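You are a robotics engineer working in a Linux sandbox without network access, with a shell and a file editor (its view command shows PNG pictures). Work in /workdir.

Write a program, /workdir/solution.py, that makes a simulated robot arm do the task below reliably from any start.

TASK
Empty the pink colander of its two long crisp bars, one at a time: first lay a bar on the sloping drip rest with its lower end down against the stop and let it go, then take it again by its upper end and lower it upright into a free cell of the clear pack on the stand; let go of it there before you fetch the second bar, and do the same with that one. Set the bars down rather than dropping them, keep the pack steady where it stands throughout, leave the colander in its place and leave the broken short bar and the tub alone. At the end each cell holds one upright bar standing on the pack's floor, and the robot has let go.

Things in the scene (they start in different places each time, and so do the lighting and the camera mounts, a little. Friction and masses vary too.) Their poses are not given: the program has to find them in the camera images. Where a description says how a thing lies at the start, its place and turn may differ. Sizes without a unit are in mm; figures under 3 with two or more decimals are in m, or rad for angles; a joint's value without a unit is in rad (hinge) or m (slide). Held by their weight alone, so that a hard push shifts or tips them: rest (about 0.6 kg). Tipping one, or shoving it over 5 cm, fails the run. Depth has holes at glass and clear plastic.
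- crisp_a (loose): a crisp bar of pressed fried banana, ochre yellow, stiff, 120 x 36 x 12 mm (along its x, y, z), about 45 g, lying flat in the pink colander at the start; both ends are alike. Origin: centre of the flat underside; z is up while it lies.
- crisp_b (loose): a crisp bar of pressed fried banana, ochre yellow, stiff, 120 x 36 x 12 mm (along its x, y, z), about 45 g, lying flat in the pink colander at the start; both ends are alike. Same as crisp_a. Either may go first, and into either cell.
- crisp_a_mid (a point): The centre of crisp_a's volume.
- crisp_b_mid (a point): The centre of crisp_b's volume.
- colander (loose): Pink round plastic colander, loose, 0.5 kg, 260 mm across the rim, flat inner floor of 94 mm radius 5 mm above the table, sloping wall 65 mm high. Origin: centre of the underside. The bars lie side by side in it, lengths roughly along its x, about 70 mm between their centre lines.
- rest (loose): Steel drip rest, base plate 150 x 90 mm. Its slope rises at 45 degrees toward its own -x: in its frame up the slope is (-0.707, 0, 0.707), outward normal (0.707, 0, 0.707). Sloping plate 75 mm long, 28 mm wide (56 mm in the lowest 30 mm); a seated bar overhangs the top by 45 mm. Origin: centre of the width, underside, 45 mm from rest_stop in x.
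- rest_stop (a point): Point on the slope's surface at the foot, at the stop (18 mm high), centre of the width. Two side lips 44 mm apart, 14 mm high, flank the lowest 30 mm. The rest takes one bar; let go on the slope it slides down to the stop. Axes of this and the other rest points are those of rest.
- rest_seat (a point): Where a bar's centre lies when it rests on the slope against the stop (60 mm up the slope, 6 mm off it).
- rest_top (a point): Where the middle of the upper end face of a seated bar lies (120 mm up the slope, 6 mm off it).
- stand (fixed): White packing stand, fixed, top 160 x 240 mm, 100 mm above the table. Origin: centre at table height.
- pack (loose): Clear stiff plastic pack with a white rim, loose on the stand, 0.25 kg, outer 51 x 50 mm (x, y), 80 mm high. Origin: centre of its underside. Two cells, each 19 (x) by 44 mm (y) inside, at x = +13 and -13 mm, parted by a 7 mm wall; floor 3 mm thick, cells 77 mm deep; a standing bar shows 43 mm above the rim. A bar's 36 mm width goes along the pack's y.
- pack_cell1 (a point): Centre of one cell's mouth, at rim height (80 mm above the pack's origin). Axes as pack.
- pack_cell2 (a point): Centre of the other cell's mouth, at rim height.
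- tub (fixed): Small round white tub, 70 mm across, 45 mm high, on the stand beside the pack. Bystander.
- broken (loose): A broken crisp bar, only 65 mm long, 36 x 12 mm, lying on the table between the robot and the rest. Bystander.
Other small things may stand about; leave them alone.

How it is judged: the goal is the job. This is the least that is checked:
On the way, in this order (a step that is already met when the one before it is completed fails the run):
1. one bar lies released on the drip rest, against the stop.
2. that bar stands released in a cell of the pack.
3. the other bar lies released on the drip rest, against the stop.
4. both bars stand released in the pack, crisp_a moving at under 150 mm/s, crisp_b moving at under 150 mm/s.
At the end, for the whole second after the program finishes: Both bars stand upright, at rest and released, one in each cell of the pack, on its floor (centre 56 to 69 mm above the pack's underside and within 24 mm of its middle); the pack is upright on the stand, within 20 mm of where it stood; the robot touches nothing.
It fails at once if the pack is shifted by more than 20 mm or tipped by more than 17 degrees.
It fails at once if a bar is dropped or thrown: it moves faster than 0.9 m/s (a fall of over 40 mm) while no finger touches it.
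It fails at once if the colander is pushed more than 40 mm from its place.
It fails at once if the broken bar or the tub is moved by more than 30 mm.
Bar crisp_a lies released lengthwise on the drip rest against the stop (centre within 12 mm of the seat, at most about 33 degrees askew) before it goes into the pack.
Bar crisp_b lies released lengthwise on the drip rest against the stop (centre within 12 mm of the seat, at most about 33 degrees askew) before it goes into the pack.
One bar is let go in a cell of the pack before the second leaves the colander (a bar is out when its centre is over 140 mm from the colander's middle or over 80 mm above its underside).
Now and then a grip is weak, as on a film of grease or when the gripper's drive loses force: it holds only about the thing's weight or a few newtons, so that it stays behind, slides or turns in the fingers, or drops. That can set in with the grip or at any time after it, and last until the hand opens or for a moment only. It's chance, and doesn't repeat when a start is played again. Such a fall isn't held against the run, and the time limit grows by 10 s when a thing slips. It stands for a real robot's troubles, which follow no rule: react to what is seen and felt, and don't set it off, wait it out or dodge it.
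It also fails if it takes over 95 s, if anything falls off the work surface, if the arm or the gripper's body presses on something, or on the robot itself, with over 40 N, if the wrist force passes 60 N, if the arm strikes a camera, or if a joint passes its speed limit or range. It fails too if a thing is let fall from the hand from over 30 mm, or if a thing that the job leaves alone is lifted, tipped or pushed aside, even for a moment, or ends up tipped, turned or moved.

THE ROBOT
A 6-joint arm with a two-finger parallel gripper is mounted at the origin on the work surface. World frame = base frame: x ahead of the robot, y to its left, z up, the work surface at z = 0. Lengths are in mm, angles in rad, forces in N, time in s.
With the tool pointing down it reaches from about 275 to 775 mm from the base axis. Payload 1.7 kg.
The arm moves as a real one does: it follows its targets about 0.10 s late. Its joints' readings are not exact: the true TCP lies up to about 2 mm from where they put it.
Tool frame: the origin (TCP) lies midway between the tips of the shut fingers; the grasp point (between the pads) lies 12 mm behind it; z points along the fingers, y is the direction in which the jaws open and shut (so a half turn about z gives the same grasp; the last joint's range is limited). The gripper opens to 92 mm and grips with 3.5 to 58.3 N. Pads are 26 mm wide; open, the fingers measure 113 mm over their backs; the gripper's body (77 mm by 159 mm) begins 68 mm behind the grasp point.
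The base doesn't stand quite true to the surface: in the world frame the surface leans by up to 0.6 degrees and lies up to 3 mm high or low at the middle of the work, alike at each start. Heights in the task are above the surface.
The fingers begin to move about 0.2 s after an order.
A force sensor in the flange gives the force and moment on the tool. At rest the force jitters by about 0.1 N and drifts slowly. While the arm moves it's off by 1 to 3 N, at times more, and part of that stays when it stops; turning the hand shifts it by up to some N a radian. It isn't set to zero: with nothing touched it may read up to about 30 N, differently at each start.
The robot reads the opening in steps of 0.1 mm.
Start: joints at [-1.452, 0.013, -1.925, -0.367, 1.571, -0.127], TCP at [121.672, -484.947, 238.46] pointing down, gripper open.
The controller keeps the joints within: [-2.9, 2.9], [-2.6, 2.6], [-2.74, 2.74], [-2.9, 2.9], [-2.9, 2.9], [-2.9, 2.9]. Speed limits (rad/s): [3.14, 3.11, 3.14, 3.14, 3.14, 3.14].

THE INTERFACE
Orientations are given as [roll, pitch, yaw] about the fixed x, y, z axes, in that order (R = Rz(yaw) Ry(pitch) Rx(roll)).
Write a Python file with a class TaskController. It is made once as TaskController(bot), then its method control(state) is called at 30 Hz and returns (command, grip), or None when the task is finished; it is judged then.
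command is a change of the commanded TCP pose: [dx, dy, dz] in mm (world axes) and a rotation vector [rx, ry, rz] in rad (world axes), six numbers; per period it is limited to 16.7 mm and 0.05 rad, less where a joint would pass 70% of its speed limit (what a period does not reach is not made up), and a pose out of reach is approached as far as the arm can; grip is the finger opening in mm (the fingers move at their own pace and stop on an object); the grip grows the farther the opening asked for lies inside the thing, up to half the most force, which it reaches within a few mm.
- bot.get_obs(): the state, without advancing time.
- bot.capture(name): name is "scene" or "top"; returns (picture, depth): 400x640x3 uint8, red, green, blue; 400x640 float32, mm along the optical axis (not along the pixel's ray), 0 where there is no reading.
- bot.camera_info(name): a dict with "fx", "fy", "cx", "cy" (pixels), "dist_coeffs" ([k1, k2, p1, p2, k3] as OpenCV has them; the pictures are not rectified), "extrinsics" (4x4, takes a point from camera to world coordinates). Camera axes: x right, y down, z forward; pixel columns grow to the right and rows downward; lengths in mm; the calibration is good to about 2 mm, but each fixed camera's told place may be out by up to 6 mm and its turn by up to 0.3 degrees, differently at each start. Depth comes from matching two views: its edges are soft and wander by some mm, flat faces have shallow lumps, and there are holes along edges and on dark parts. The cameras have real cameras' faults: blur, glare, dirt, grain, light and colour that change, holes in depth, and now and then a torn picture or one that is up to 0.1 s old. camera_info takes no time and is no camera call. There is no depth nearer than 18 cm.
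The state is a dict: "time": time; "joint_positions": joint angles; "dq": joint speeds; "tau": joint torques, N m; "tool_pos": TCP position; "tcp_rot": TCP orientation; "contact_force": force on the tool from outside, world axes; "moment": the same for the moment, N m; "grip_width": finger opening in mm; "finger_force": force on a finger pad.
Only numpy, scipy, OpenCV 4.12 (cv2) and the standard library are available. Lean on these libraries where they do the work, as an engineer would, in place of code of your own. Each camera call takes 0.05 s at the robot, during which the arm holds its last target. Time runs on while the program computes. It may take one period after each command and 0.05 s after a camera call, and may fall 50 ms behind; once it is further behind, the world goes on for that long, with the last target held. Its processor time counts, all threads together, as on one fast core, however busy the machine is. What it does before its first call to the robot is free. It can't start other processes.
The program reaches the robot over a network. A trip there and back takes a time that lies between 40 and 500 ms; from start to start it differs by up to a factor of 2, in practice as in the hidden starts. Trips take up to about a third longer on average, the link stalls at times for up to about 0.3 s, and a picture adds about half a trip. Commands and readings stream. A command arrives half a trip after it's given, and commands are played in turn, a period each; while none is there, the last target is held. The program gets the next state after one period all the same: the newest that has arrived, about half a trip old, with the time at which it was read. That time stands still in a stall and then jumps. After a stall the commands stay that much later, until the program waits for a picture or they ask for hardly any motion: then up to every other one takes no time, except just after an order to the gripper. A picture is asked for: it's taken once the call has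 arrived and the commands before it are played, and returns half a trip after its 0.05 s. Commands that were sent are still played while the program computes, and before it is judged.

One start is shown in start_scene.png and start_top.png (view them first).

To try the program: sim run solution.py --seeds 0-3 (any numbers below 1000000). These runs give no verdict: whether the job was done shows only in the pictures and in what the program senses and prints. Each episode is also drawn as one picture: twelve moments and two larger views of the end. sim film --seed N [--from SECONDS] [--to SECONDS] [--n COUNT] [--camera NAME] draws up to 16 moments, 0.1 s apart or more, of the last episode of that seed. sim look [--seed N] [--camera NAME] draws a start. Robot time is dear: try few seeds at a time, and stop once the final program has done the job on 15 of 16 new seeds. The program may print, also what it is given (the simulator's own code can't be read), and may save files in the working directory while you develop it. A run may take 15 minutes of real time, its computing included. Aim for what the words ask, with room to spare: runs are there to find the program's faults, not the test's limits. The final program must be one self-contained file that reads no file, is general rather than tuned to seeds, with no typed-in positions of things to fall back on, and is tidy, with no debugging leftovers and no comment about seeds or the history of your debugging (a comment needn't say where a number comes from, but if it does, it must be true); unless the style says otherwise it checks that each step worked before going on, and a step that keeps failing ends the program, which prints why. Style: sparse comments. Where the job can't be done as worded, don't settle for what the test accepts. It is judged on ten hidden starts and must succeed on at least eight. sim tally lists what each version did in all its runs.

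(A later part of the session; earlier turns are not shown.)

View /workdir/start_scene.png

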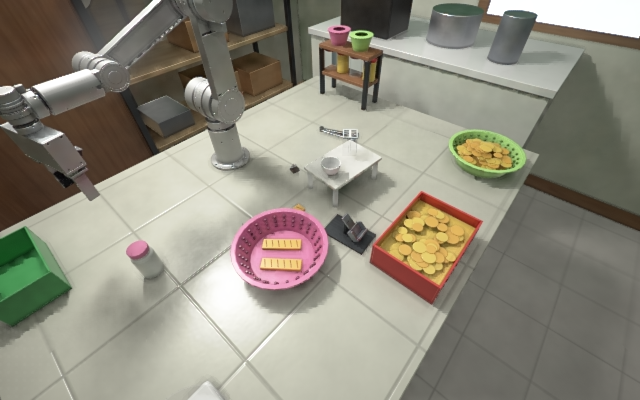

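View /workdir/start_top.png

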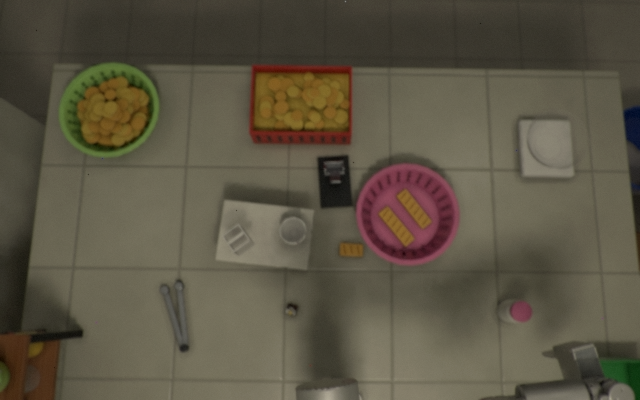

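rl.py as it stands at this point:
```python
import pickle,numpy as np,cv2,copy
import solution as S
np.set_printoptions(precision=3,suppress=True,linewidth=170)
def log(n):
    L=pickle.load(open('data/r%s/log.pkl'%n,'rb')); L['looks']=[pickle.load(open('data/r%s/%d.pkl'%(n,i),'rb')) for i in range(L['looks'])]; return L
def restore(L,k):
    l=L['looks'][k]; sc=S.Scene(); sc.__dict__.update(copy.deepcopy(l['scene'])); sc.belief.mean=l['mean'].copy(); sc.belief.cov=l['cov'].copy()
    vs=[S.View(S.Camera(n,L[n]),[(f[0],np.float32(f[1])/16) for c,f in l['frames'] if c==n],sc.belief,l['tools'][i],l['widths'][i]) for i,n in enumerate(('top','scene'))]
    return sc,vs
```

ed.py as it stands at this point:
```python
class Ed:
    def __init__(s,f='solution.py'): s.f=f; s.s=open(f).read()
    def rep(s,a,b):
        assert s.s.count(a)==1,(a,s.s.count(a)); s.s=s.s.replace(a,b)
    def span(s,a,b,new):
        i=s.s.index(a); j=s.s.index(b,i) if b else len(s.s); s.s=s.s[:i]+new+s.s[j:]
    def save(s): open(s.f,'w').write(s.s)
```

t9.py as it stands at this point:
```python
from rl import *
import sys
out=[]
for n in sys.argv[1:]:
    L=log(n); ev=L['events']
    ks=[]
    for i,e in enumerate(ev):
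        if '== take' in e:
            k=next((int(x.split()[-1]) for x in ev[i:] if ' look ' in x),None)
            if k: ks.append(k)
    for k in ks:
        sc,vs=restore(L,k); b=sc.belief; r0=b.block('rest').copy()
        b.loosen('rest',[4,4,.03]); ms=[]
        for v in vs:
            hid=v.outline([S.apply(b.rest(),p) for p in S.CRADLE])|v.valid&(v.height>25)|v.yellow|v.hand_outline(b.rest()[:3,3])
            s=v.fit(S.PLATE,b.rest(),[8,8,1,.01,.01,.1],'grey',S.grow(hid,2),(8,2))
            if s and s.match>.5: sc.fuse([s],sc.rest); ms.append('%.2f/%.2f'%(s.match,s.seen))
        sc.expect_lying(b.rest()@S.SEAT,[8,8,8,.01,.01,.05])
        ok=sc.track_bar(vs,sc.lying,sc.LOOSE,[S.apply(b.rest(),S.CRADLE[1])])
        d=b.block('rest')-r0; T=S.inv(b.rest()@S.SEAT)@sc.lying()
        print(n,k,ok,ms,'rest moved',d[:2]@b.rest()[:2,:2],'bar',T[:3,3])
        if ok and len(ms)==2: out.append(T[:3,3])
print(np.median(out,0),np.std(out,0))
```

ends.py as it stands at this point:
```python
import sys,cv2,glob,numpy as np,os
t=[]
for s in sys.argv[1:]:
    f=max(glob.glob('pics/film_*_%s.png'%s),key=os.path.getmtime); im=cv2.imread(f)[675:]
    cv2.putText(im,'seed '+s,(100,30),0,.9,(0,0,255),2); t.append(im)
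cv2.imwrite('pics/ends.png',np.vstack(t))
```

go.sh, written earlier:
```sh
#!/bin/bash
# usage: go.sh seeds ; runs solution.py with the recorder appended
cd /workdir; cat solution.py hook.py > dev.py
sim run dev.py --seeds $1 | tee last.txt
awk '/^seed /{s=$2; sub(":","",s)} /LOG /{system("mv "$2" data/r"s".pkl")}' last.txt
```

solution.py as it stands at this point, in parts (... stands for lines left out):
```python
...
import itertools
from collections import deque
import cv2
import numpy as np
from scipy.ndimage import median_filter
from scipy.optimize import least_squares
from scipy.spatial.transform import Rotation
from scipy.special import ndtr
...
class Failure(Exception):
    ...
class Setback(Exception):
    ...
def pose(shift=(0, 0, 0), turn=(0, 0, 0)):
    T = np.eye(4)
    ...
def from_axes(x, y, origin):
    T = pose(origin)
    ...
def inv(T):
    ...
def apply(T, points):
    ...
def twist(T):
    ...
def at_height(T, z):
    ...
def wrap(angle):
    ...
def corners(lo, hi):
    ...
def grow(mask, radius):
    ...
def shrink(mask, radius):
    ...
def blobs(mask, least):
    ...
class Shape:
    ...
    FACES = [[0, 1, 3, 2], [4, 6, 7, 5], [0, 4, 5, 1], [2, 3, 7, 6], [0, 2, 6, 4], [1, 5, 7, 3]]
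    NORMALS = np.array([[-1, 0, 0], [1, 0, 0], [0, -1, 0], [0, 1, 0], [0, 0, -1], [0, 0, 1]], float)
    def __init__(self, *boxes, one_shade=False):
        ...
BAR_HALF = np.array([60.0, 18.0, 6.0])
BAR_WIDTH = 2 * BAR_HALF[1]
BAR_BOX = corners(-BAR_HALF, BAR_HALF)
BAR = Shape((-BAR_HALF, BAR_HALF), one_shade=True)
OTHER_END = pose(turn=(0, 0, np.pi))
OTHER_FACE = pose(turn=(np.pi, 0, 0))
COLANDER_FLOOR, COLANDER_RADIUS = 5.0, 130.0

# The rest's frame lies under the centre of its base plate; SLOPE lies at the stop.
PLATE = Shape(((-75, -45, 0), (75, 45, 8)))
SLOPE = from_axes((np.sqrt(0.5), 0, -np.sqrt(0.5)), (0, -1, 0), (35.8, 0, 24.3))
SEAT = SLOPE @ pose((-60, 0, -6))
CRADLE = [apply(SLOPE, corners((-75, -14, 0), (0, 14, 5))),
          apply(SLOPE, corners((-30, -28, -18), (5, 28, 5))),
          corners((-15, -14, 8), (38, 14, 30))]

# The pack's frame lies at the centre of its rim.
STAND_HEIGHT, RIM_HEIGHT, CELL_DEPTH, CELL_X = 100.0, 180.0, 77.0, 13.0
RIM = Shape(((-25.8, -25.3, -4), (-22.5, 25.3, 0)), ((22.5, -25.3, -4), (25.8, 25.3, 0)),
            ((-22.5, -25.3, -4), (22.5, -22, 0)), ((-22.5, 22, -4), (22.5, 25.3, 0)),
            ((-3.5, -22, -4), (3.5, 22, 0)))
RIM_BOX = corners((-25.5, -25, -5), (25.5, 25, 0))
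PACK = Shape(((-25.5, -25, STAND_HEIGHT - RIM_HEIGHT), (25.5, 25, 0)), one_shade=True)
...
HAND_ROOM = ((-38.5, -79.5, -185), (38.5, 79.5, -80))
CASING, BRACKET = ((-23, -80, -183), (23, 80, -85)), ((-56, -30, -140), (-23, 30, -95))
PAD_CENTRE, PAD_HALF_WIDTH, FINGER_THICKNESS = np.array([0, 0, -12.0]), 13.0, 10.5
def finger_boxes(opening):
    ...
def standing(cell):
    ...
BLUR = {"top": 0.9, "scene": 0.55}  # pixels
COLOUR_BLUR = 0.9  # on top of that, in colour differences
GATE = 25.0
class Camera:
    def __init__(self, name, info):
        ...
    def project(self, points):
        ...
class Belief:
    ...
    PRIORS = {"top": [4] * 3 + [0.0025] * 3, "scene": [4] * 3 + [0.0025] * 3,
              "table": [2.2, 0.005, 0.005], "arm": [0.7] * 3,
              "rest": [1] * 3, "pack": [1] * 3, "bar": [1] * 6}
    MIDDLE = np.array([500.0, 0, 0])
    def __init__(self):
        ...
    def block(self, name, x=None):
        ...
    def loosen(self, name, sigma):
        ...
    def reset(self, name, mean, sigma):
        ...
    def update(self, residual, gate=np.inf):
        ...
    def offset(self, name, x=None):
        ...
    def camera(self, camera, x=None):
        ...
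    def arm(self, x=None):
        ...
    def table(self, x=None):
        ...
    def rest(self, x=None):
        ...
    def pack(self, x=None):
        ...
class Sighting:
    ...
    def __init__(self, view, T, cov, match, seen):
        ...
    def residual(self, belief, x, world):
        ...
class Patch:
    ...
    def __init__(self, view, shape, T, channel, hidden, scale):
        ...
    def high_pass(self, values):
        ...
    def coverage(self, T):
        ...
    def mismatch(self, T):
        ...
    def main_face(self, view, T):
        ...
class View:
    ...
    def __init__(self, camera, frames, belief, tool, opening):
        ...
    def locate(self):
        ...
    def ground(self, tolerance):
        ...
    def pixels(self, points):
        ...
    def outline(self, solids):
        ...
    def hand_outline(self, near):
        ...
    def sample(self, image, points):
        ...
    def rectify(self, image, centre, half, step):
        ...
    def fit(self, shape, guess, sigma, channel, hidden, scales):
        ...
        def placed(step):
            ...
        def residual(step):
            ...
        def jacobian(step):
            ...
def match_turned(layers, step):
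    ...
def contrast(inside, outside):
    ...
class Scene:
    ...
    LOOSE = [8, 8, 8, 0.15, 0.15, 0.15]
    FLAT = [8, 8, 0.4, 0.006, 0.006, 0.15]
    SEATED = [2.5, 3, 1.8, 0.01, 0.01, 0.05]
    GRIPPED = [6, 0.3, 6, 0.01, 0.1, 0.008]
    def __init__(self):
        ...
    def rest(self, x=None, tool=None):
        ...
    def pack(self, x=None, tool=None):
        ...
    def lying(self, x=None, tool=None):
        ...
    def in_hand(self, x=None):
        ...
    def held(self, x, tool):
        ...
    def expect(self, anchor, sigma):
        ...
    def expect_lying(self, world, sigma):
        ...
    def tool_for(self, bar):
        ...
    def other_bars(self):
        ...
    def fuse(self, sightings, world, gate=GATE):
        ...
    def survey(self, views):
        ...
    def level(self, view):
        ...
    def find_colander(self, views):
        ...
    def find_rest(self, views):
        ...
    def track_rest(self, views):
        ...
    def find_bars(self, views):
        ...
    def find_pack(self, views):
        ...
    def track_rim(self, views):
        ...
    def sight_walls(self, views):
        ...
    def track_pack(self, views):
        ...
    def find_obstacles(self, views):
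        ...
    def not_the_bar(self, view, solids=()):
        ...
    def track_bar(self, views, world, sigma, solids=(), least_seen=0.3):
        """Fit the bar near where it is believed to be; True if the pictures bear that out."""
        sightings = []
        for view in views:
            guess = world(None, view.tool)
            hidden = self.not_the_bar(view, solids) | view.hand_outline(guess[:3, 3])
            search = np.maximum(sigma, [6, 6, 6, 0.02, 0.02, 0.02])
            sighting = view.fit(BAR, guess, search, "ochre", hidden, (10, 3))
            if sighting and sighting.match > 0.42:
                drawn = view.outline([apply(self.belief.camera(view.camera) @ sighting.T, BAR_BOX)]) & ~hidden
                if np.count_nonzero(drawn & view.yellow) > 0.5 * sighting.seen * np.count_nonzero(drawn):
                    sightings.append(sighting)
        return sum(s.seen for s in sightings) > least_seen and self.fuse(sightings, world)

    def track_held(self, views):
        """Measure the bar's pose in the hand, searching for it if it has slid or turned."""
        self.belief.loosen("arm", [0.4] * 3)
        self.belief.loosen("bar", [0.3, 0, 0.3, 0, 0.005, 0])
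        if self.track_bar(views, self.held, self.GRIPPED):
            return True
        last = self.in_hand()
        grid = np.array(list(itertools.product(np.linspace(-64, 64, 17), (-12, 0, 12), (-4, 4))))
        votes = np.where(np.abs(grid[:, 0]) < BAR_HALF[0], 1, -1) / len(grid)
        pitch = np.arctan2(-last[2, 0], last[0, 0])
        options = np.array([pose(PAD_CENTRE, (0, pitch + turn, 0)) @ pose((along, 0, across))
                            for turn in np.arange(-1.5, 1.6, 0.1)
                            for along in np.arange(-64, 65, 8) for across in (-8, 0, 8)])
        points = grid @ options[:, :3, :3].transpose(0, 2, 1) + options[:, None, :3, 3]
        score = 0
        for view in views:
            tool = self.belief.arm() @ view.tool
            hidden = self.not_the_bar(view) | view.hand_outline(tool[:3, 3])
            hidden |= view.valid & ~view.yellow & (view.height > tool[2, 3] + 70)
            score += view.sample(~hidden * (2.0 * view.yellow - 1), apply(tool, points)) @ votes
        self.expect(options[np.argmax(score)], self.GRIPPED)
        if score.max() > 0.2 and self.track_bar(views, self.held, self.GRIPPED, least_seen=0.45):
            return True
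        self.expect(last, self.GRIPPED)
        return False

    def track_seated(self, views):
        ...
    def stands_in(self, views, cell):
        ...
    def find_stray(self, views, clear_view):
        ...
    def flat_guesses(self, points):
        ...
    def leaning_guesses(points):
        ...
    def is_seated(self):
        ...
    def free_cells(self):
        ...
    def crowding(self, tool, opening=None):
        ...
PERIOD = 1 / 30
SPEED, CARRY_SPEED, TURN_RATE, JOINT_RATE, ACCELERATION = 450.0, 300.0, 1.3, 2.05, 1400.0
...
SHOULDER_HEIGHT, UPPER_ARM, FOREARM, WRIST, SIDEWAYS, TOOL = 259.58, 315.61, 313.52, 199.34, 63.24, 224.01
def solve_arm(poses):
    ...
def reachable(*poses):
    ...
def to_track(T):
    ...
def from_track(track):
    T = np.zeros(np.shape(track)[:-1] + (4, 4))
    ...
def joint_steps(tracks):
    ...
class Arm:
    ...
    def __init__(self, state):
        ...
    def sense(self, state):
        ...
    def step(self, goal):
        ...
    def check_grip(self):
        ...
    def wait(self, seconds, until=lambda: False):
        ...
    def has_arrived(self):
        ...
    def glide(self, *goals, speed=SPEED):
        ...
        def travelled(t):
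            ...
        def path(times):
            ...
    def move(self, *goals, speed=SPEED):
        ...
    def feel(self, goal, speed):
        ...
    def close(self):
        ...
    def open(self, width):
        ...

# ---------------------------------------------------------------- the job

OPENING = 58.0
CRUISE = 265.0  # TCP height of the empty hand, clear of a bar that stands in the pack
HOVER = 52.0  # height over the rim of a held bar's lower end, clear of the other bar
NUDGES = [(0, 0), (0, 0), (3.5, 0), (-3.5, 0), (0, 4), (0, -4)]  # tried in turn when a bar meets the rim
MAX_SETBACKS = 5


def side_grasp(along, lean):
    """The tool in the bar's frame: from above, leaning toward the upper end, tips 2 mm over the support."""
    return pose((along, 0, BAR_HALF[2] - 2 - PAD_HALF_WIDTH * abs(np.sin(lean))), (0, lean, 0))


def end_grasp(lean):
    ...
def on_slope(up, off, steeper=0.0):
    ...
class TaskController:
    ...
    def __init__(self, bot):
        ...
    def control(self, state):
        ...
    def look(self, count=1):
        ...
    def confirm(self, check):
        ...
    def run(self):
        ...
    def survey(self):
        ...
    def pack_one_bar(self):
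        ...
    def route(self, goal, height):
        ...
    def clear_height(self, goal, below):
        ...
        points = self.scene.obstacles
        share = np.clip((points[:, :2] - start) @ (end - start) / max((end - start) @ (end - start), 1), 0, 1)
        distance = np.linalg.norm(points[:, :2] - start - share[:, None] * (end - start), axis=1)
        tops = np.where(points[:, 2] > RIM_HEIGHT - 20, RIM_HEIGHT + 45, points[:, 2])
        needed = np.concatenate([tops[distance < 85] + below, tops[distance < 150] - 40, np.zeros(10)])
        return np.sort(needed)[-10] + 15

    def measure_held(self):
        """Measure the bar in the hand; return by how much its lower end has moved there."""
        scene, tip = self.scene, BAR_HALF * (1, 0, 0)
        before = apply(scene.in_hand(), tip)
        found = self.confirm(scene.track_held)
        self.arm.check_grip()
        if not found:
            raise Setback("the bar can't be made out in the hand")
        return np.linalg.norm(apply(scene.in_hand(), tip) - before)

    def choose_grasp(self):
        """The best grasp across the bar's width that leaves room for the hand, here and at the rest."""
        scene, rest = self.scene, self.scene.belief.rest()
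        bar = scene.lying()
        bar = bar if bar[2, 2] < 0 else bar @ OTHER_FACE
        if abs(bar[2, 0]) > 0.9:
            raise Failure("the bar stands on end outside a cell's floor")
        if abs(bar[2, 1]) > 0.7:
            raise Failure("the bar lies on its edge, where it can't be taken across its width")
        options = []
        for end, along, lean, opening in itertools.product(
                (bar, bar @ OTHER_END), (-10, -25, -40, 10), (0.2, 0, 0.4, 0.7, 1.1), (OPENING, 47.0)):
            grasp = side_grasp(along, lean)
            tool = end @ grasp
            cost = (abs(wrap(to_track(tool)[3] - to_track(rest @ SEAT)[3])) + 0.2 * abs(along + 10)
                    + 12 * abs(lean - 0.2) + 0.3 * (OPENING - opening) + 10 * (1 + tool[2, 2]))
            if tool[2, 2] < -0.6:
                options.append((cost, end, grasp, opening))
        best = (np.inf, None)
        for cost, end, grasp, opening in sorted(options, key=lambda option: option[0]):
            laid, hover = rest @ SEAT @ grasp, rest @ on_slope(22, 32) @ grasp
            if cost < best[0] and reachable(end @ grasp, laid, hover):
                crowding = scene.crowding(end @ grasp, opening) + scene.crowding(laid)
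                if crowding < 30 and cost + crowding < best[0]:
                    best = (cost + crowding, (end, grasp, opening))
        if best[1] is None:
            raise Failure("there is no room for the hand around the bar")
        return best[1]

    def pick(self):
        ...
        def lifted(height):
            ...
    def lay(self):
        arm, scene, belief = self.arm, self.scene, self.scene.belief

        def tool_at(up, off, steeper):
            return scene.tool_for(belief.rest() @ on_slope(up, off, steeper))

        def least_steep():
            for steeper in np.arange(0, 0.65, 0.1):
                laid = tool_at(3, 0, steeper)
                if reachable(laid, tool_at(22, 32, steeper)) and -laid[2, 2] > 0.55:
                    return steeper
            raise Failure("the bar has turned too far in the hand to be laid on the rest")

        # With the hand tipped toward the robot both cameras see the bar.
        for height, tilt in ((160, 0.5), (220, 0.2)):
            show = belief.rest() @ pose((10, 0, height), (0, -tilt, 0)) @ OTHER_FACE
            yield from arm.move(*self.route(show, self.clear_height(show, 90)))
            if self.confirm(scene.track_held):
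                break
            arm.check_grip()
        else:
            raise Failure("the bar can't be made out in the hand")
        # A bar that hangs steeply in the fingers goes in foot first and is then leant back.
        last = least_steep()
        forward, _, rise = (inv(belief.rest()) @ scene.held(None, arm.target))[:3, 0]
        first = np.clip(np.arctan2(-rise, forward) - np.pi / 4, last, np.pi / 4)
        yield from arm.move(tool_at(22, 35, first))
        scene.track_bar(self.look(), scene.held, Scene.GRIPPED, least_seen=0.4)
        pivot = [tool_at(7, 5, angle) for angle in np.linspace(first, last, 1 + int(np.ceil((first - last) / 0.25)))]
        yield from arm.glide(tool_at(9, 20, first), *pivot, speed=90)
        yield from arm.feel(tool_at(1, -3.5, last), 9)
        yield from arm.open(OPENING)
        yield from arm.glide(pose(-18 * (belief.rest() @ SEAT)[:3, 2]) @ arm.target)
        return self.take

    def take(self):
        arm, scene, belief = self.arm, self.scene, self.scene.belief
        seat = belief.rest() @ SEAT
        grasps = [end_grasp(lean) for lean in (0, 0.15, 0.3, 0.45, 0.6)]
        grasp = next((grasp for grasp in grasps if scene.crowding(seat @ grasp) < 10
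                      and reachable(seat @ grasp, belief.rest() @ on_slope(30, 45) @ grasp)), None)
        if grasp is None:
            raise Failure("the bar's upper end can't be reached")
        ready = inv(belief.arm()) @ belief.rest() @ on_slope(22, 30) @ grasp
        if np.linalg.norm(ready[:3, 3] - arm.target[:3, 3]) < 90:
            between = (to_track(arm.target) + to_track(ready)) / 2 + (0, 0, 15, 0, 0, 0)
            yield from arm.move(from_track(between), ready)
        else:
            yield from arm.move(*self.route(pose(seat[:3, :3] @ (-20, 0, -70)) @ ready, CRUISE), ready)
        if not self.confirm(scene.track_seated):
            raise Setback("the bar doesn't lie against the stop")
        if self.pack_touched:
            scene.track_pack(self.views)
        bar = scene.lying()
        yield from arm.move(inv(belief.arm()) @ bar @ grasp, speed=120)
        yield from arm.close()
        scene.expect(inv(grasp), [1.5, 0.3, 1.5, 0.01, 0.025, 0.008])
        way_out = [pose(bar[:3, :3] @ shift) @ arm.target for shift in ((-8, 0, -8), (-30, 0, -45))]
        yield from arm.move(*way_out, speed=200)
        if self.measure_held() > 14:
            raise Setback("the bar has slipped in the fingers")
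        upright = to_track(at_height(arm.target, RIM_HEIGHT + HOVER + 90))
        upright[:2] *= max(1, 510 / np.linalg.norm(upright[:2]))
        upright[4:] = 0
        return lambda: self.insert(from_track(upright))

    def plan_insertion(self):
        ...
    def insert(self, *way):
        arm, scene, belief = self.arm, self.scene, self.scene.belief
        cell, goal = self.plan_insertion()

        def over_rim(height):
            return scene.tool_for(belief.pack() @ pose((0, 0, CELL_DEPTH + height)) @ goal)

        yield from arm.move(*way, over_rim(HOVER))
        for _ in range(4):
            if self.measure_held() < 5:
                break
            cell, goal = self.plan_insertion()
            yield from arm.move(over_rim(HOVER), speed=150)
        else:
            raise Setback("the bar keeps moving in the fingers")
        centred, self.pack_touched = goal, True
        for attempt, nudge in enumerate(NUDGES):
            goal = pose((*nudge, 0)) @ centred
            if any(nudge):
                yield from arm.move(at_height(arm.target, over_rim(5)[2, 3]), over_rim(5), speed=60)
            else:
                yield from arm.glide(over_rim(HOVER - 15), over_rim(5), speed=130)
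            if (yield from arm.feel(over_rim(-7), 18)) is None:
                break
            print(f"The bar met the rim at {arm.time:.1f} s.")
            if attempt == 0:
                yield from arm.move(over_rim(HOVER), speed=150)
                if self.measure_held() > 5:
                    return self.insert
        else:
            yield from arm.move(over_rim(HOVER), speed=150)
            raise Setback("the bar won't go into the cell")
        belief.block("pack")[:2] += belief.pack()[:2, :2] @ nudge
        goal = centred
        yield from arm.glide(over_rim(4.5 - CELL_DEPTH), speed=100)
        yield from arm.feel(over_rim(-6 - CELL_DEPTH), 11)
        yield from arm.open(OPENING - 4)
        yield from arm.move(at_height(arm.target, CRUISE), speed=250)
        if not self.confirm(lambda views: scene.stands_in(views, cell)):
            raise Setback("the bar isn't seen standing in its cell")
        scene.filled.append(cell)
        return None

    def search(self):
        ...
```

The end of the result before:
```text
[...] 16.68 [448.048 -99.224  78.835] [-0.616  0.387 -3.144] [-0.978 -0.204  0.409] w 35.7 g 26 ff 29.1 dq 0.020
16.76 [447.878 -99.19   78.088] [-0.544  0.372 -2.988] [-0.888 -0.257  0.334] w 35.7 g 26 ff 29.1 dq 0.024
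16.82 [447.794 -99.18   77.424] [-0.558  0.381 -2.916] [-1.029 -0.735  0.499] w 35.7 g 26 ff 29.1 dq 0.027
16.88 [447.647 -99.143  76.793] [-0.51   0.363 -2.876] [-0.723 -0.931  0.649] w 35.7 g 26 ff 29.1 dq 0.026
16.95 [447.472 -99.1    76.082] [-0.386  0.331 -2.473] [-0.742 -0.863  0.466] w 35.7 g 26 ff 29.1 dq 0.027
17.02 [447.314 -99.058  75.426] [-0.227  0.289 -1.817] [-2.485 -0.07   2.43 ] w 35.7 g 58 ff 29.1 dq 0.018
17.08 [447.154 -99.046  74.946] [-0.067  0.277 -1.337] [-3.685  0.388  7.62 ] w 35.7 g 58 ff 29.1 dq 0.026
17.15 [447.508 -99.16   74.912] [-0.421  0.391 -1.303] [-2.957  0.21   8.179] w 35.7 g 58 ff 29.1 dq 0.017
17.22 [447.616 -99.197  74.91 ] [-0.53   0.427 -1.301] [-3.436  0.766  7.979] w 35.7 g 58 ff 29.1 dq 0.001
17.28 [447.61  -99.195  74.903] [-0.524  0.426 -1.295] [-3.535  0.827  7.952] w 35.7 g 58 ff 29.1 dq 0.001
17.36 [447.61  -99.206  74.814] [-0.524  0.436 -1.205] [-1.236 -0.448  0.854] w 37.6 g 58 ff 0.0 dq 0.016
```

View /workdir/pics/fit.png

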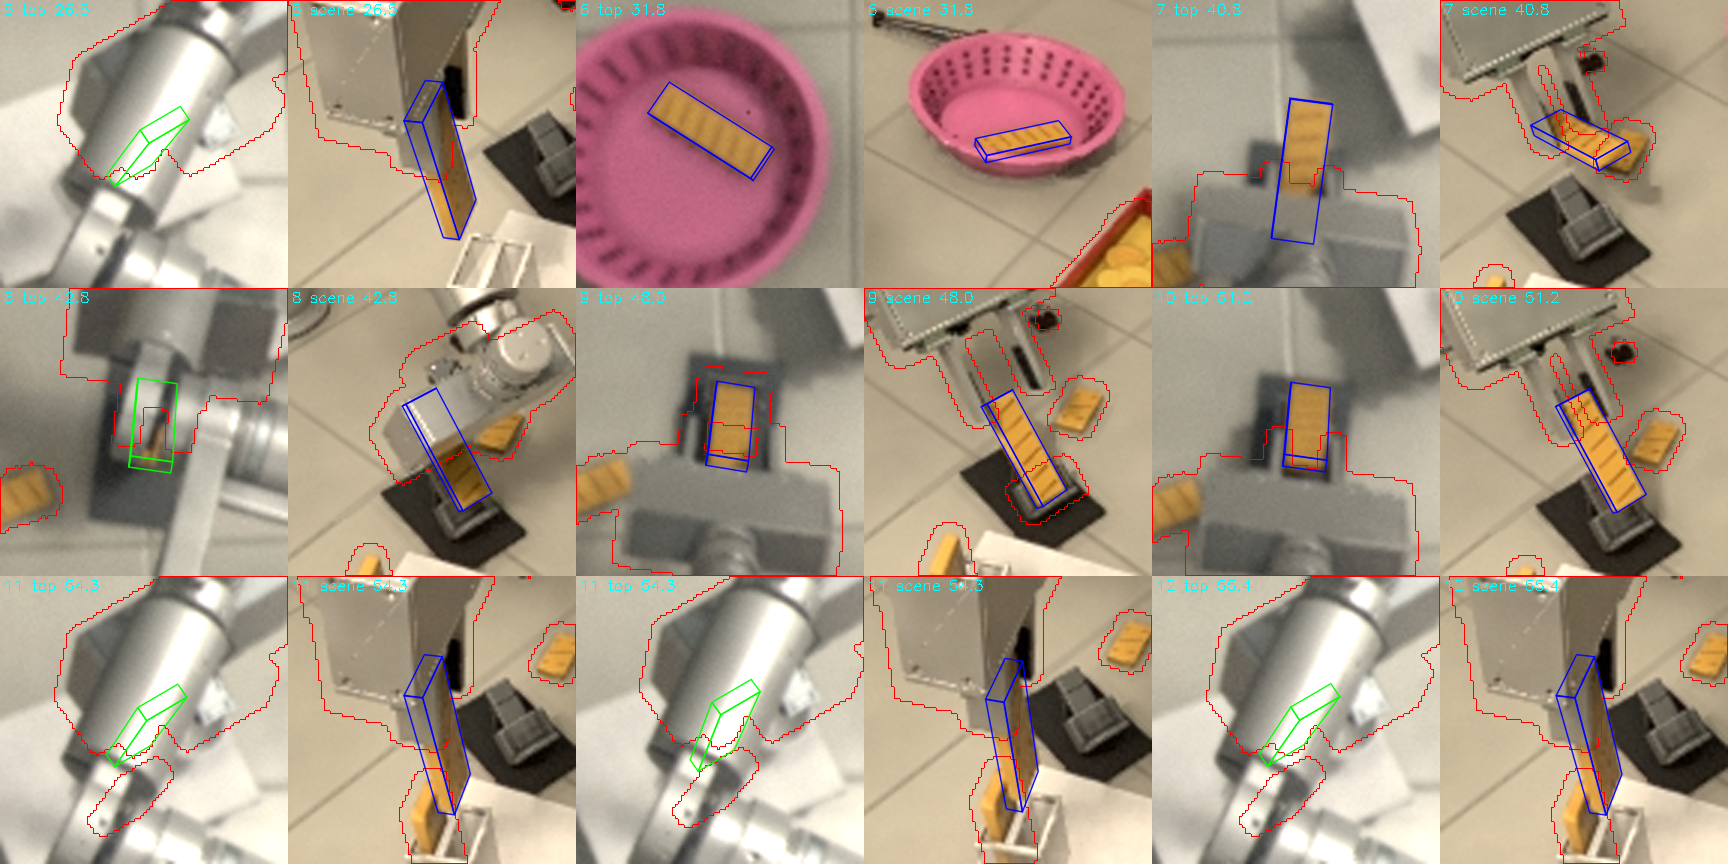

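```bash
cd /workdir && cat > t11.py <<'EOF'
from rl import *
var={'lin':lambda v:v.channels['ochre0'],
 'n.6':lambda v:v.channels['ochre0']/(cv2.GaussianBlur(v.grey,(0,0),.9)+.6),
 'n.15':lambda v:v.channels['ochre0']/(cv2.GaussianBlur(v.grey,(0,0),.9)+.15),
 'r.15':lambda v:v.channels['ochre0']/(cv2.GaussianBlur(v.colour[...,0],(0,0),.9)+.15)}
res={k:[] for k in var}
for n in (102,105,20,21,22,23,0,4,5):
    L=log(n); ev=L['events']; pairs=[]
    for i,e in enumerate(ev):
        if '== insert' in e:
            k=next((int(x.split()[-1]) for x in ev[i:] if ' look ' in x),None)
            if k and L['looks'][k]['widths'][0]<38: pairs.append(k)
    for k in pairs:
        s='%d k%d'%(n,k)
        for name,f in var.items():
            sc,vs=restore(L,k-1); 
            for v in vs: v.channels['ochre0']=v.channels['ochre']; v.channels['ochre']=f(v)
            sc.track_held(vs); b=sc.belief
            _,v2=restore(L,k); v=v2[1]; v.belief=b; v.channels['ochre0']=v.channels['ochre']; v.channels['ochre']=f(v)
            g=sc.held(None,v.tool); hid=sc.not_the_bar(v)|v.hand_outline(g[:3,3])
            sg=v.fit(S.BAR,g,[6,6,6,.02,.1,.02],'ochre',hid,(10,3))
            if not sg: s+=' | None'; continue
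            C=S.inv(b.camera(v.camera)); p0=S.apply(C@g,[40,0,0.]); p1=S.apply(sg.T,[40,0,0.]); d=(p1*p0[2]/p1[2]-p0)[:2]
            s+=' | %s m%.2f s%.2f %5.1f %5.1f'%(name,sg.match,sg.seen,*d); res[name].append([sg.match,*d])
        print(s)
for k,r in res.items(): r=np.array(r); print(k,r[:,0].mean(),r[:,0].min(),np.sqrt((r[:,1:]**2).mean(0)))
EOF
python3 t11.py
```

```text
102 k5 | lin m0.61 s0.44  -2.7  -2.1 | n.6 m0.71 s0.43  -2.6  -2.9 | n.15 m0.75 s0.44  -2.7  -3.4 | r.15 m0.79 s0.44  -2.7  -3.3
102 k11 | lin m0.47 s0.29  -1.5  -0.0 | n.6 m0.60 s0.31  -1.1  -1.0 | n.15 m0.64 s0.31  -1.1  -1.4 | r.15 m0.66 s0.32  -1.1  -1.5
102 k17 | lin m0.49 s0.30  -1.2  -0.5 | n.6 m0.62 s0.29  -0.9  -1.7 | n.15 m0.66 s0.31  -0.9  -2.1 | r.15 m0.68 s0.31  -0.9  -2.2
105 k5 | lin m0.89 s0.60   0.8  -1.4 | n.6 m0.89 s0.59   1.1  -1.7 | n.15 m0.89 s0.58   1.3  -1.9 | r.15 m0.90 s0.59   1.2  -2.0
105 k11 | lin m0.91 s0.64   0.0  -1.4 | n.6 m0.89 s0.65   0.1  -1.7 | n.15 m0.87 s0.65   0.3  -1.8 | r.15 m0.89 s0.65   0.1  -1.9
20 k5 | lin m0.97 s0.67   0.5  -0.7 | n.6 m0.97 s0.67   0.8  -0.7 | n.15 m0.96 s0.67   0.9  -0.8 | r.15 m0.97 s0.67   0.9  -0.6
20 k12 | lin m0.97 s0.61   0.4  -0.5 | n.6 m0.98 s0.61   0.7  -0.5 | n.15 m0.98 s0.59   0.9  -0.5 | r.15 m0.98 s0.60   0.8  -0.3
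21 k5 | lin m0.61 s0.40  -1.0  -1.9 | n.6 m0.66 s0.41  -1.1  -1.9 | n.15 m0.69 s0.41  -1.2  -2.0 | r.15 m0.71 s0.41  -1.3  -2.0
21 k11 | lin m0.57 s0.41   0.2  -1.6 | n.6 m0.63 s0.40   0.1  -1.9 | n.15 m0.65 s0.42  -0.0  -2.0 | r.15 m0.68 s0.42  -0.1  -2.0
22 k5 | lin m0.98 s0.51   1.7  -0.7 | n.6 m0.98 s0.51   1.4  -1.4 | n.15 m0.97 s0.51   1.3  -1.7 | r.15 m0.98 s0.51   1.2  -1.6
22 k12 | lin m0.99 s0.53   2.9   0.3 | n.6 m0.98 s0.53   2.6  -0.4 | n.15 m0.98 s0.53   2.5  -0.7 | r.15 m0.98 s0.53   2.4  -0.6
23 k5 | lin m0.89 s0.74  -0.9  -0.8 | n.6 m0.90 s0.74  -0.7  -0.6 | n.15 m0.87 s0.75  -0.6  -0.6 | r.15 m0.87 s0.74  -0.8  -0.6
23 k11 | lin m0.87 s0.65  -0.3  -1.2 | n.6 m0.89 s0.65  -0.3  -1.0 | n.15 m0.87 s0.67  -0.4  -0.8 | r.15 m0.85 s0.65  -0.4  -0.9
0 k5 | lin m0.69 s0.57  -1.1  -0.9 | n.6 m0.67 s0.57  -0.9  -1.4 | n.15 m0.65 s0.57  -0.8  -1.6 | r.15 m0.68 s0.56  -0.8  -1.5
0 k11 | lin m0.66 s0.59  -0.6  -0.4 | n.6 m0.63 s0.58  -0.8  -1.0 | n.15 m0.61 s0.58  -0.7  -1.1 | r.15 m0.64 s0.58  -0.7  -1.2
4 k5 | lin m0.92 s0.41   1.5  -2.8 | n.6 m0.90 s0.42   1.6  -3.4 | n.15 m0.87 s0.42   1.8  -3.8 | r.15 m0.89 s0.42   1.7  -3.8
4 k11 | lin m0.95 s0.42   0.3  -2.8 | n.6 m0.93 s0.40   0.3  -3.5 | n.15 m0.91 s0.40   0.5  -3.9 | r.15 m0.93 s0.40   0.3  -3.9
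5 k7 | lin m0.83 s0.57   0.3  -0.9 | n.6 m0.79 s0.56   1.2  -2.4 | n.15 m0.76 s0.55   1.6  -3.0 | r.15 m0.79 s0.55   1.3  -2.8
5 k13 | lin m0.78 s0.56  -0.2  -0.9 | n.6 m0.77 s0.57   0.6  -2.0 | n.15 m0.75 s0.56   0.9  -2.5 | r.15 m0.78 s0.56   0.8  -2.2
lin 0.7924412697110033 0.4705949591955416 [1.24  1.388]
n.6 0.8099521231469374 0.6045378924360417 [1.2   1.865]
n.15 0.8073584537328619 0.6122728601482894 [1.263 2.138]
r.15 0.8231776634225695 0.6373512683858165 [1.223 2.098]
```

```bash
cd /workdir && cat > e4.py <<'EOF'
from ed import Ed
e=Ed()
e.rep('(35.8, 0, 24.3))','(35.5, 0, 25))')
e.rep('arm.feel(tool_at(1, -3.5, last), 9)','arm.feel(tool_at(0, -6, last), 9)')
e.rep('if sighting and sighting.match > 0.42:','if sighting and sighting.match > 0.38:')
e.rep('''        if self.track_bar(views, self.held, self.GRIPPED):
''','''        if self.track_bar(views, self.held, self.GRIPPED, least_seen=0.24):
''')
e.span('    def measure_held(self)','    def choose_grasp','''    def measure_held(self, turns=()):
        """Measure the bar in the hand and return by how much its lower end has moved there.

        If it can't be made out, the hand is raised and turned by each of the turns for another look.
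        """
        arm, scene, tip = self.arm, self.scene, BAR_HALF * (1, 0, 0)
        before, here = apply(scene.in_hand(), tip), arm.target
        found = self.confirm(scene.track_held)
        for turn in turns:
            shown = pose((0, 0, 40)) @ here @ pose(turn=(0, 0, turn))
            if not found and reachable(shown):
                yield from arm.move(shown)
                found = self.confirm(scene.track_held)
        arm.check_grip()
        if not found:
            raise Setback("the bar can't be made out in the hand")
        moved = np.linalg.norm(apply(scene.in_hand(), tip) - before)
        if arm.target is not here and moved < SLIP:
            yield from arm.move(here)
        return moved

''')
e.rep('if self.measure_held() > 14:','if (yield from self.measure_held()) > 14:')
e.rep('if self.measure_held() < 5:','if (yield from self.measure_held(turns=(0.7, -0.7))) < SLIP:')
e.rep('if self.measure_held() > 5:','if (yield from self.measure_held(turns=(0.7, -0.7))) >= SLIP:')
e.rep('MAX_SETBACKS = 5\n','SLIP = 5.0  # a bar that has moved this far in the hand is aimed anew\nMAX_SETBACKS = 5\n')
e.save()
EOF
python3 e4.py
cat > blind.py <<'EOF'
_TB = TaskController
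class TaskController(_TB):
    def measure_held(s, turns=()):
        if turns and s.scene.filled and not hasattr(s, 'did'):
            s.did = 1; real = s.confirm; n = [0]
            def fake(check):
                n[0] += 1
                if n[0] == 2: del s.confirm
                r = real(check); print('look', n[0], r); return r and n[0] > 1
            s.confirm = fake
        return (yield from _TB.measure_held(s, turns))
EOF
./go.sh 102 200 blind.py | grep -vE "LOG|printed"; python3 show.py 102 e | grep -E "feel|False"; python3 show.py 102 e | tail -22
```

```text
seed 102: ran (64.89 s, 1.56 s of it while the program computed)
  peaks (forces smoothed over 0.04 s; joint_speed as a share of its limit): {'wrist_N': 17.48, 'joint_speed': 0.65}
    look 1 True
    look 2 True
    Both bars stand in the pack at 63.5 s.
seed 102 drawn, picture: /workdir/pics/film_51_102.png
1 run
5.93 feel from t=5.08 15.0 None
7.30 feel from t=5.93 14.0 10.52 [474.972 337.744   5.363]
17.07 feel from t=15.53 13.0 9.68 [446.952 -99.161  75.093]
28.27 feel from t=27.29 12.0 None
30.13 feel from t=29.25 10.5 5.26 [ 593.873 -298.393  187.826]
35.43 feel from t=34.56 15.0 None
35.92 feel from t=35.43 5.0 None
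44.97 feel from t=43.50 13.0 8.89 [446.498 -99.046  73.53 ]
59.40 feel from t=58.43 12.0 None
61.52 feel from t=60.39 10.5 6.40 [ 614.961 -285.355  187.464]
51.49 look 10
51.49   fit bar top match 0.97 seen 0.73 d [ 4.533  0.201  1.268  0.002 -0.053  0.003]
51.49   fit bar scene match 0.91 seen 0.76 d [-0.325 -0.436  1.881 -0.003 -0.009 -0.   ]
51.49   chi 2.5 True bar [-0.186  0.03  -0.304 -0.    -0.016  0.   ] arm [ 0.107 -0.125  1.124] pack [ 605.621 -290.344   -2.632]
51.49 == insert
51.49 glide [613.69, -286.48, 316.96, 0.51, 0.0, 0.13] 2
54.61 look 11
54.61   fit bar top None
54.61   fit bar scene match 0.50 seen 0.29 d [-0.139  0.681  2.026 -0.006  0.02   0.001]
54.61   chi 1.0 True bar [ 0.042  0.01   0.646 -0.    -0.01  -0.   ] arm [ 0.039 -0.389  1.292] pack [ 605.678 -290.289   -2.631]
54.61 glide [613.69, -286.48, 356.96, -0.19, -0.08, 0.1] 1
56.37 look 12
56.37   fit bar top None
56.37   fit bar scene match 0.80 seen 0.70 d [ 8.169 -2.258  6.009 -0.009 -0.031 -0.027]
56.37   chi 5.8 True bar [ 0.655  0.032  0.109 -0.    -0.023 -0.004] arm [-0.102 -0.665  0.867] pack [ 605.884 -290.39    -2.631]
56.37 glide [613.69, -286.48, 316.96, 0.51, 0.0, 0.13] 1
57.62 glide [614.38, -285.38, 271.36, 0.51, -0.0, 0.12] 2
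59.40 feel from t=58.43 12.0 None
59.40 glide [614.61, -285.1, 193.86, 0.51, -0.0, 0.12] 1
61.52 feel from t=60.39 10.5 6.40 [ 614.961 -285.355  187.464]
62.07 glide [614.62, -285.08, 265.0, 0.51, -0.0, 0.12] 1
63.46 look 13
```

```bash
cd /workdir && cat > pk.py <<'EOF'
from rl import *
import sys
from scipy.ndimage import median_filter
for n in sys.argv[1:]:
    L=log(n); t=np.array([s[0]['time'] for s in L['states']]); F=np.array([s[0]['contact_force'] for s in L['states']])
    D=F-median_filter(F,(61,1)); m=np.linalg.norm(D,axis=1); out=[]
    for i in np.argsort(-m):
        if m[i]>4.5 and all(abs(t[i]-x)>1 for x in out): out.append(t[i]); print(n,'%.1f'%t[i],D[i])
EOF
python3 pk.py 102 105 20 21 22 23; python3 t9.py 102; python3 show.py 102 s 44.5 45.4
```

```text
102 17.2 [-3.802  1.597 17.913]
102 45.1 [-3.516  2.154 13.54 ]
102 61.7 [-0.991  0.897  9.147]
102 7.3 [-2.27  -0.996  8.758]
102 30.2 [-1.389  1.257  7.259]
105 27.0 [-1.695  0.892 11.632]
105 6.6 [-3.612 -1.46  10.751]
105 52.0 [-1.301  1.628 10.252]
105 2.6 [2.244 4.889 0.709]
105 39.8 [2.821 0.498 3.603]
20 30.1 [-3.846 -1.144 12.261]
20 24.5 [-3.004 -0.982 11.433]
20 26.8 [-2.534 -1.348 10.189]
20 5.7 [-2.445  2.497  9.799]
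20 56.4 [-1.416 -0.894  8.865]
20 13.6 [1.366 0.608 4.404]
21 40.2 [-3.205  1.456 13.577]
21 52.3 [-0.589  0.761 10.392]
21 6.9 [-3.131 -1.011  9.507]
21 26.8 [0.011 1.034 8.444]
22 52.2 [-1.249 -0.66   9.986]
22 25.9 [-0.355 -0.167  9.508]
22 6.0 [-2.509  1.64   6.717]
22 28.8 [-0.818 -4.654 -0.059]
23 42.2 [-4.072  0.012 13.885]
23 6.9 [-3.345 -1.637  9.86 ]
23 28.3 [-0.211  0.258  8.705]
23 54.9 [-1.125 -0.526  7.685]
102 3 True ['0.70/0.13', '0.93/0.44'] rest moved [-1.58  -1.489] bar [-0.632 -1.063 -1.933]
102 9 True ['0.70/0.13', '0.92/0.43'] rest moved [-0.89  -0.167] bar [-0.354  0.022 -0.662]
[-0.493 -0.521 -1.298] [0.139 0.542 0.635]
44.50 [447.36  -99.222  77.872] [-0.91   0.471 -3.422] [0. 0. 0.] w 35.7 g 26 ff 29.1 dq 0.020
44.53 [447.208 -99.181  77.459] [-0.821  0.443 -3.301] [-0.108  0.128  0.086] w 35.7 g 26 ff 29.1 dq 0.020
44.56 [447.099 -99.152  77.164] [-0.775  0.426 -3.299] [-0.555 -0.044  0.496] w 35.7 g 26 ff 29.1 dq 0.020
44.59 [446.979 -99.116  76.791] [-0.719  0.402 -3.219] [-0.666 -0.074  0.132] w 35.7 g 26 ff 29.1 dq 0.018
44.63 [446.875 -99.093  76.362] [-0.678  0.391 -3.084] [-0.61  -0.28   0.205] w 35.7 g 26 ff 29.1 dq 0.022
44.67 [446.812 -99.077  76.023] [-0.679  0.387 -3.037] [-0.685 -0.038  0.3  ] w 35.7 g 26 ff 29.1 dq 0.025
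44.70 [446.744 -99.066  75.679] [-0.674  0.388 -2.986] [-0.875 -0.179 -0.493] w 35.7 g 26 ff 29.1 dq 0.027
44.73 [446.654 -99.046  75.32 ] [-0.647  0.379 -2.92 ] [-0.293 -0.513 -0.027] w 35.7 g 26 ff 29.1 dq 0.027
44.77 [446.556 -99.023  74.964] [-0.612  0.369 -2.858] [-0.808  0.12   0.676] w 35.7 g 26 ff 29.1 dq 0.027
44.80 [446.45  -98.993  74.606] [-0.57   0.351 -2.792] [-0.99   0.186  0.935] w 35.7 g 26 ff 29.1 dq 0.028
44.83 [446.358 -98.97   74.261] [-0.541  0.34  -2.741] [-0.7    0.242  0.472] w 35.7 g 26 ff 29.1 dq 0.027
44.87 [446.281 -98.948  73.933] [-0.527  0.33  -2.705] [-0.294  0.326  1.679] w 35.7 g 26 ff 29.1 dq 0.030
44.90 [446.375 -98.981  73.697] [-0.685  0.375 -2.763] [0.072 0.254 1.885] w 35.7 g 26 ff 29.1 dq 0.040
44.93 [446.498 -99.046  73.53 ] [-0.148  0.314  0.455] [-2.045  0.755  5.047] w 35.7 g 26 ff 29.1 dq 0.020
44.97 [446.423 -99.027  73.408] [-0.073  0.295  0.577] [-3.036  1.268  9.276] w 35.7 g 58 ff 29.1 dq 0.008
44.99 [446.414 -99.022  73.371] [-0.064  0.291  0.614] [-3.965  1.651 11.422] w 35.7 g 58 ff 29.1 dq 0.013
45.03 [446.513 -99.079  73.319] [-0.163  0.348  0.666] [-4.198  1.698 12.849] w 35.7 g 58 ff 29.1 dq 0.028
45.07 [446.656 -99.143  73.285] [-0.306  0.411  0.7  ] [-4.182  2.274 14.192] w 35.7 g 58 ff 29.1 dq 0.030
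45.10 [446.743 -99.189  73.259] [-0.393  0.457  0.725] [-4.087  1.893 14.239] w 35.7 g 58 ff 29.1 dq 0.002
45.13 [446.742 -99.185  73.263] [-0.393  0.454  0.721] [-3.54   1.821 14.175] w 35.7 g 58 ff 29.1 dq 0.006
45.17 [446.73  -99.185  73.303] [-0.38   0.453  0.682] [-0.897  0.773  9.538] w 35.7 g 58 ff 29.1 dq 0.015
45.20 [446.758 -99.197  73.38 ] [-0.408  0.465  0.605] [0.528 0.408 5.712] w 35.7 g 58 ff 29.1 dq 0.011
45.23 [446.777 -99.202  73.423] [-0.427  0.471  0.561] [ 1.128 -0.206  4.236] w 35.7 g 58 ff 29.1 dq 0.008
45.26 [446.734 -99.194  73.435] [-0.384  0.462  0.549] [ 0.925 -0.355  4.24 ] w 35.7 g 58 ff 29.1 dq 0.011
45.28 [446.634 -99.159  73.426] [-0.284  0.427  0.558] [ 0.997 -0.482  4.629] w 35.7 g 58 ff 29.1 dq 0.022
45.32 [446.185 -99.009  73.296] [0.164 0.277 0.689] [-0.516 -0.492  0.472] w 38.8 g 58 ff 0.0 dq 0.055
45.36 [445.689 -98.846  73.225] [0.661 0.114 0.76 ] [-0.778 -0.014  0.357] w 46.5 g 58 ff 0.0 dq 0.029
45.40 [445.53  -98.796  73.21 ] [0.864 0.056 0.819] [-0.623  0.047  0.467] w 53.2 g 58 ff 0.0 dq 0.006
```

```bash
cd /workdir && sed -i 's/arm.feel(tool_at(0, -6, last), 9)/arm.feel(tool_at(2, -6, last), 9)/' solution.py && awk 'length>120{print FNR": "length}' solution.py; md5sum solution.py; sim run solution.py --seeds 200-203 && python3 ends.py 200 201 202 203
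```

View /workdir/pics/ends.png

```text
99b6652b2ff3add6d764feb9c286504b  solution.py
seed 200: ran (61.24 s, 2.04 s of it while the program computed)
  peaks (forces smoothed over 0.04 s; joint_speed as a share of its limit): {'wrist_N': 11.28, 'joint_speed': 0.65}
  printed:
    Both bars stand in the pack at 59.9 s.
seed 201: ran (59.11 s, 1.68 s of it while the program computed)
  peaks (forces smoothed over 0.04 s; joint_speed as a share of its limit): {'wrist_N': 15.68, 'joint_speed': 0.66}
  printed:
    Setback at 44.5 s: the bar is gone from the fingers
    Both bars stand in the pack at 57.8 s.
seed 202: ran (63.83 s, 1.92 s of it while the program computed)
  peaks (forces smoothed over 0.04 s; joint_speed as a share of its limit): {'wrist_N': 17.87, 'joint_speed': 0.66}
  printed:
    Setback at 35.6 s: the bar is gone from the fingers
    Both bars stand in the pack at 62.5 s.
seed 203: ran (59.7 s, 1.58 s of it while the program computed)
  peaks (forces smoothed over 0.04 s; joint_speed as a share of its limit): {'wrist_N': 12.01, 'joint_speed': 0.65}
  printed:
    Both bars stand in the pack at 58.4 s.
seed 200 drawn, picture: /workdir/pics/film_55_200.png
seed 201 drawn, picture: /workdir/pics/film_55_201.png
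seed 202 drawn, picture: /workdir/pics/film_55_202.png
seed 203 drawn, picture: /workdir/pics/film_55_203.png
4 run
```

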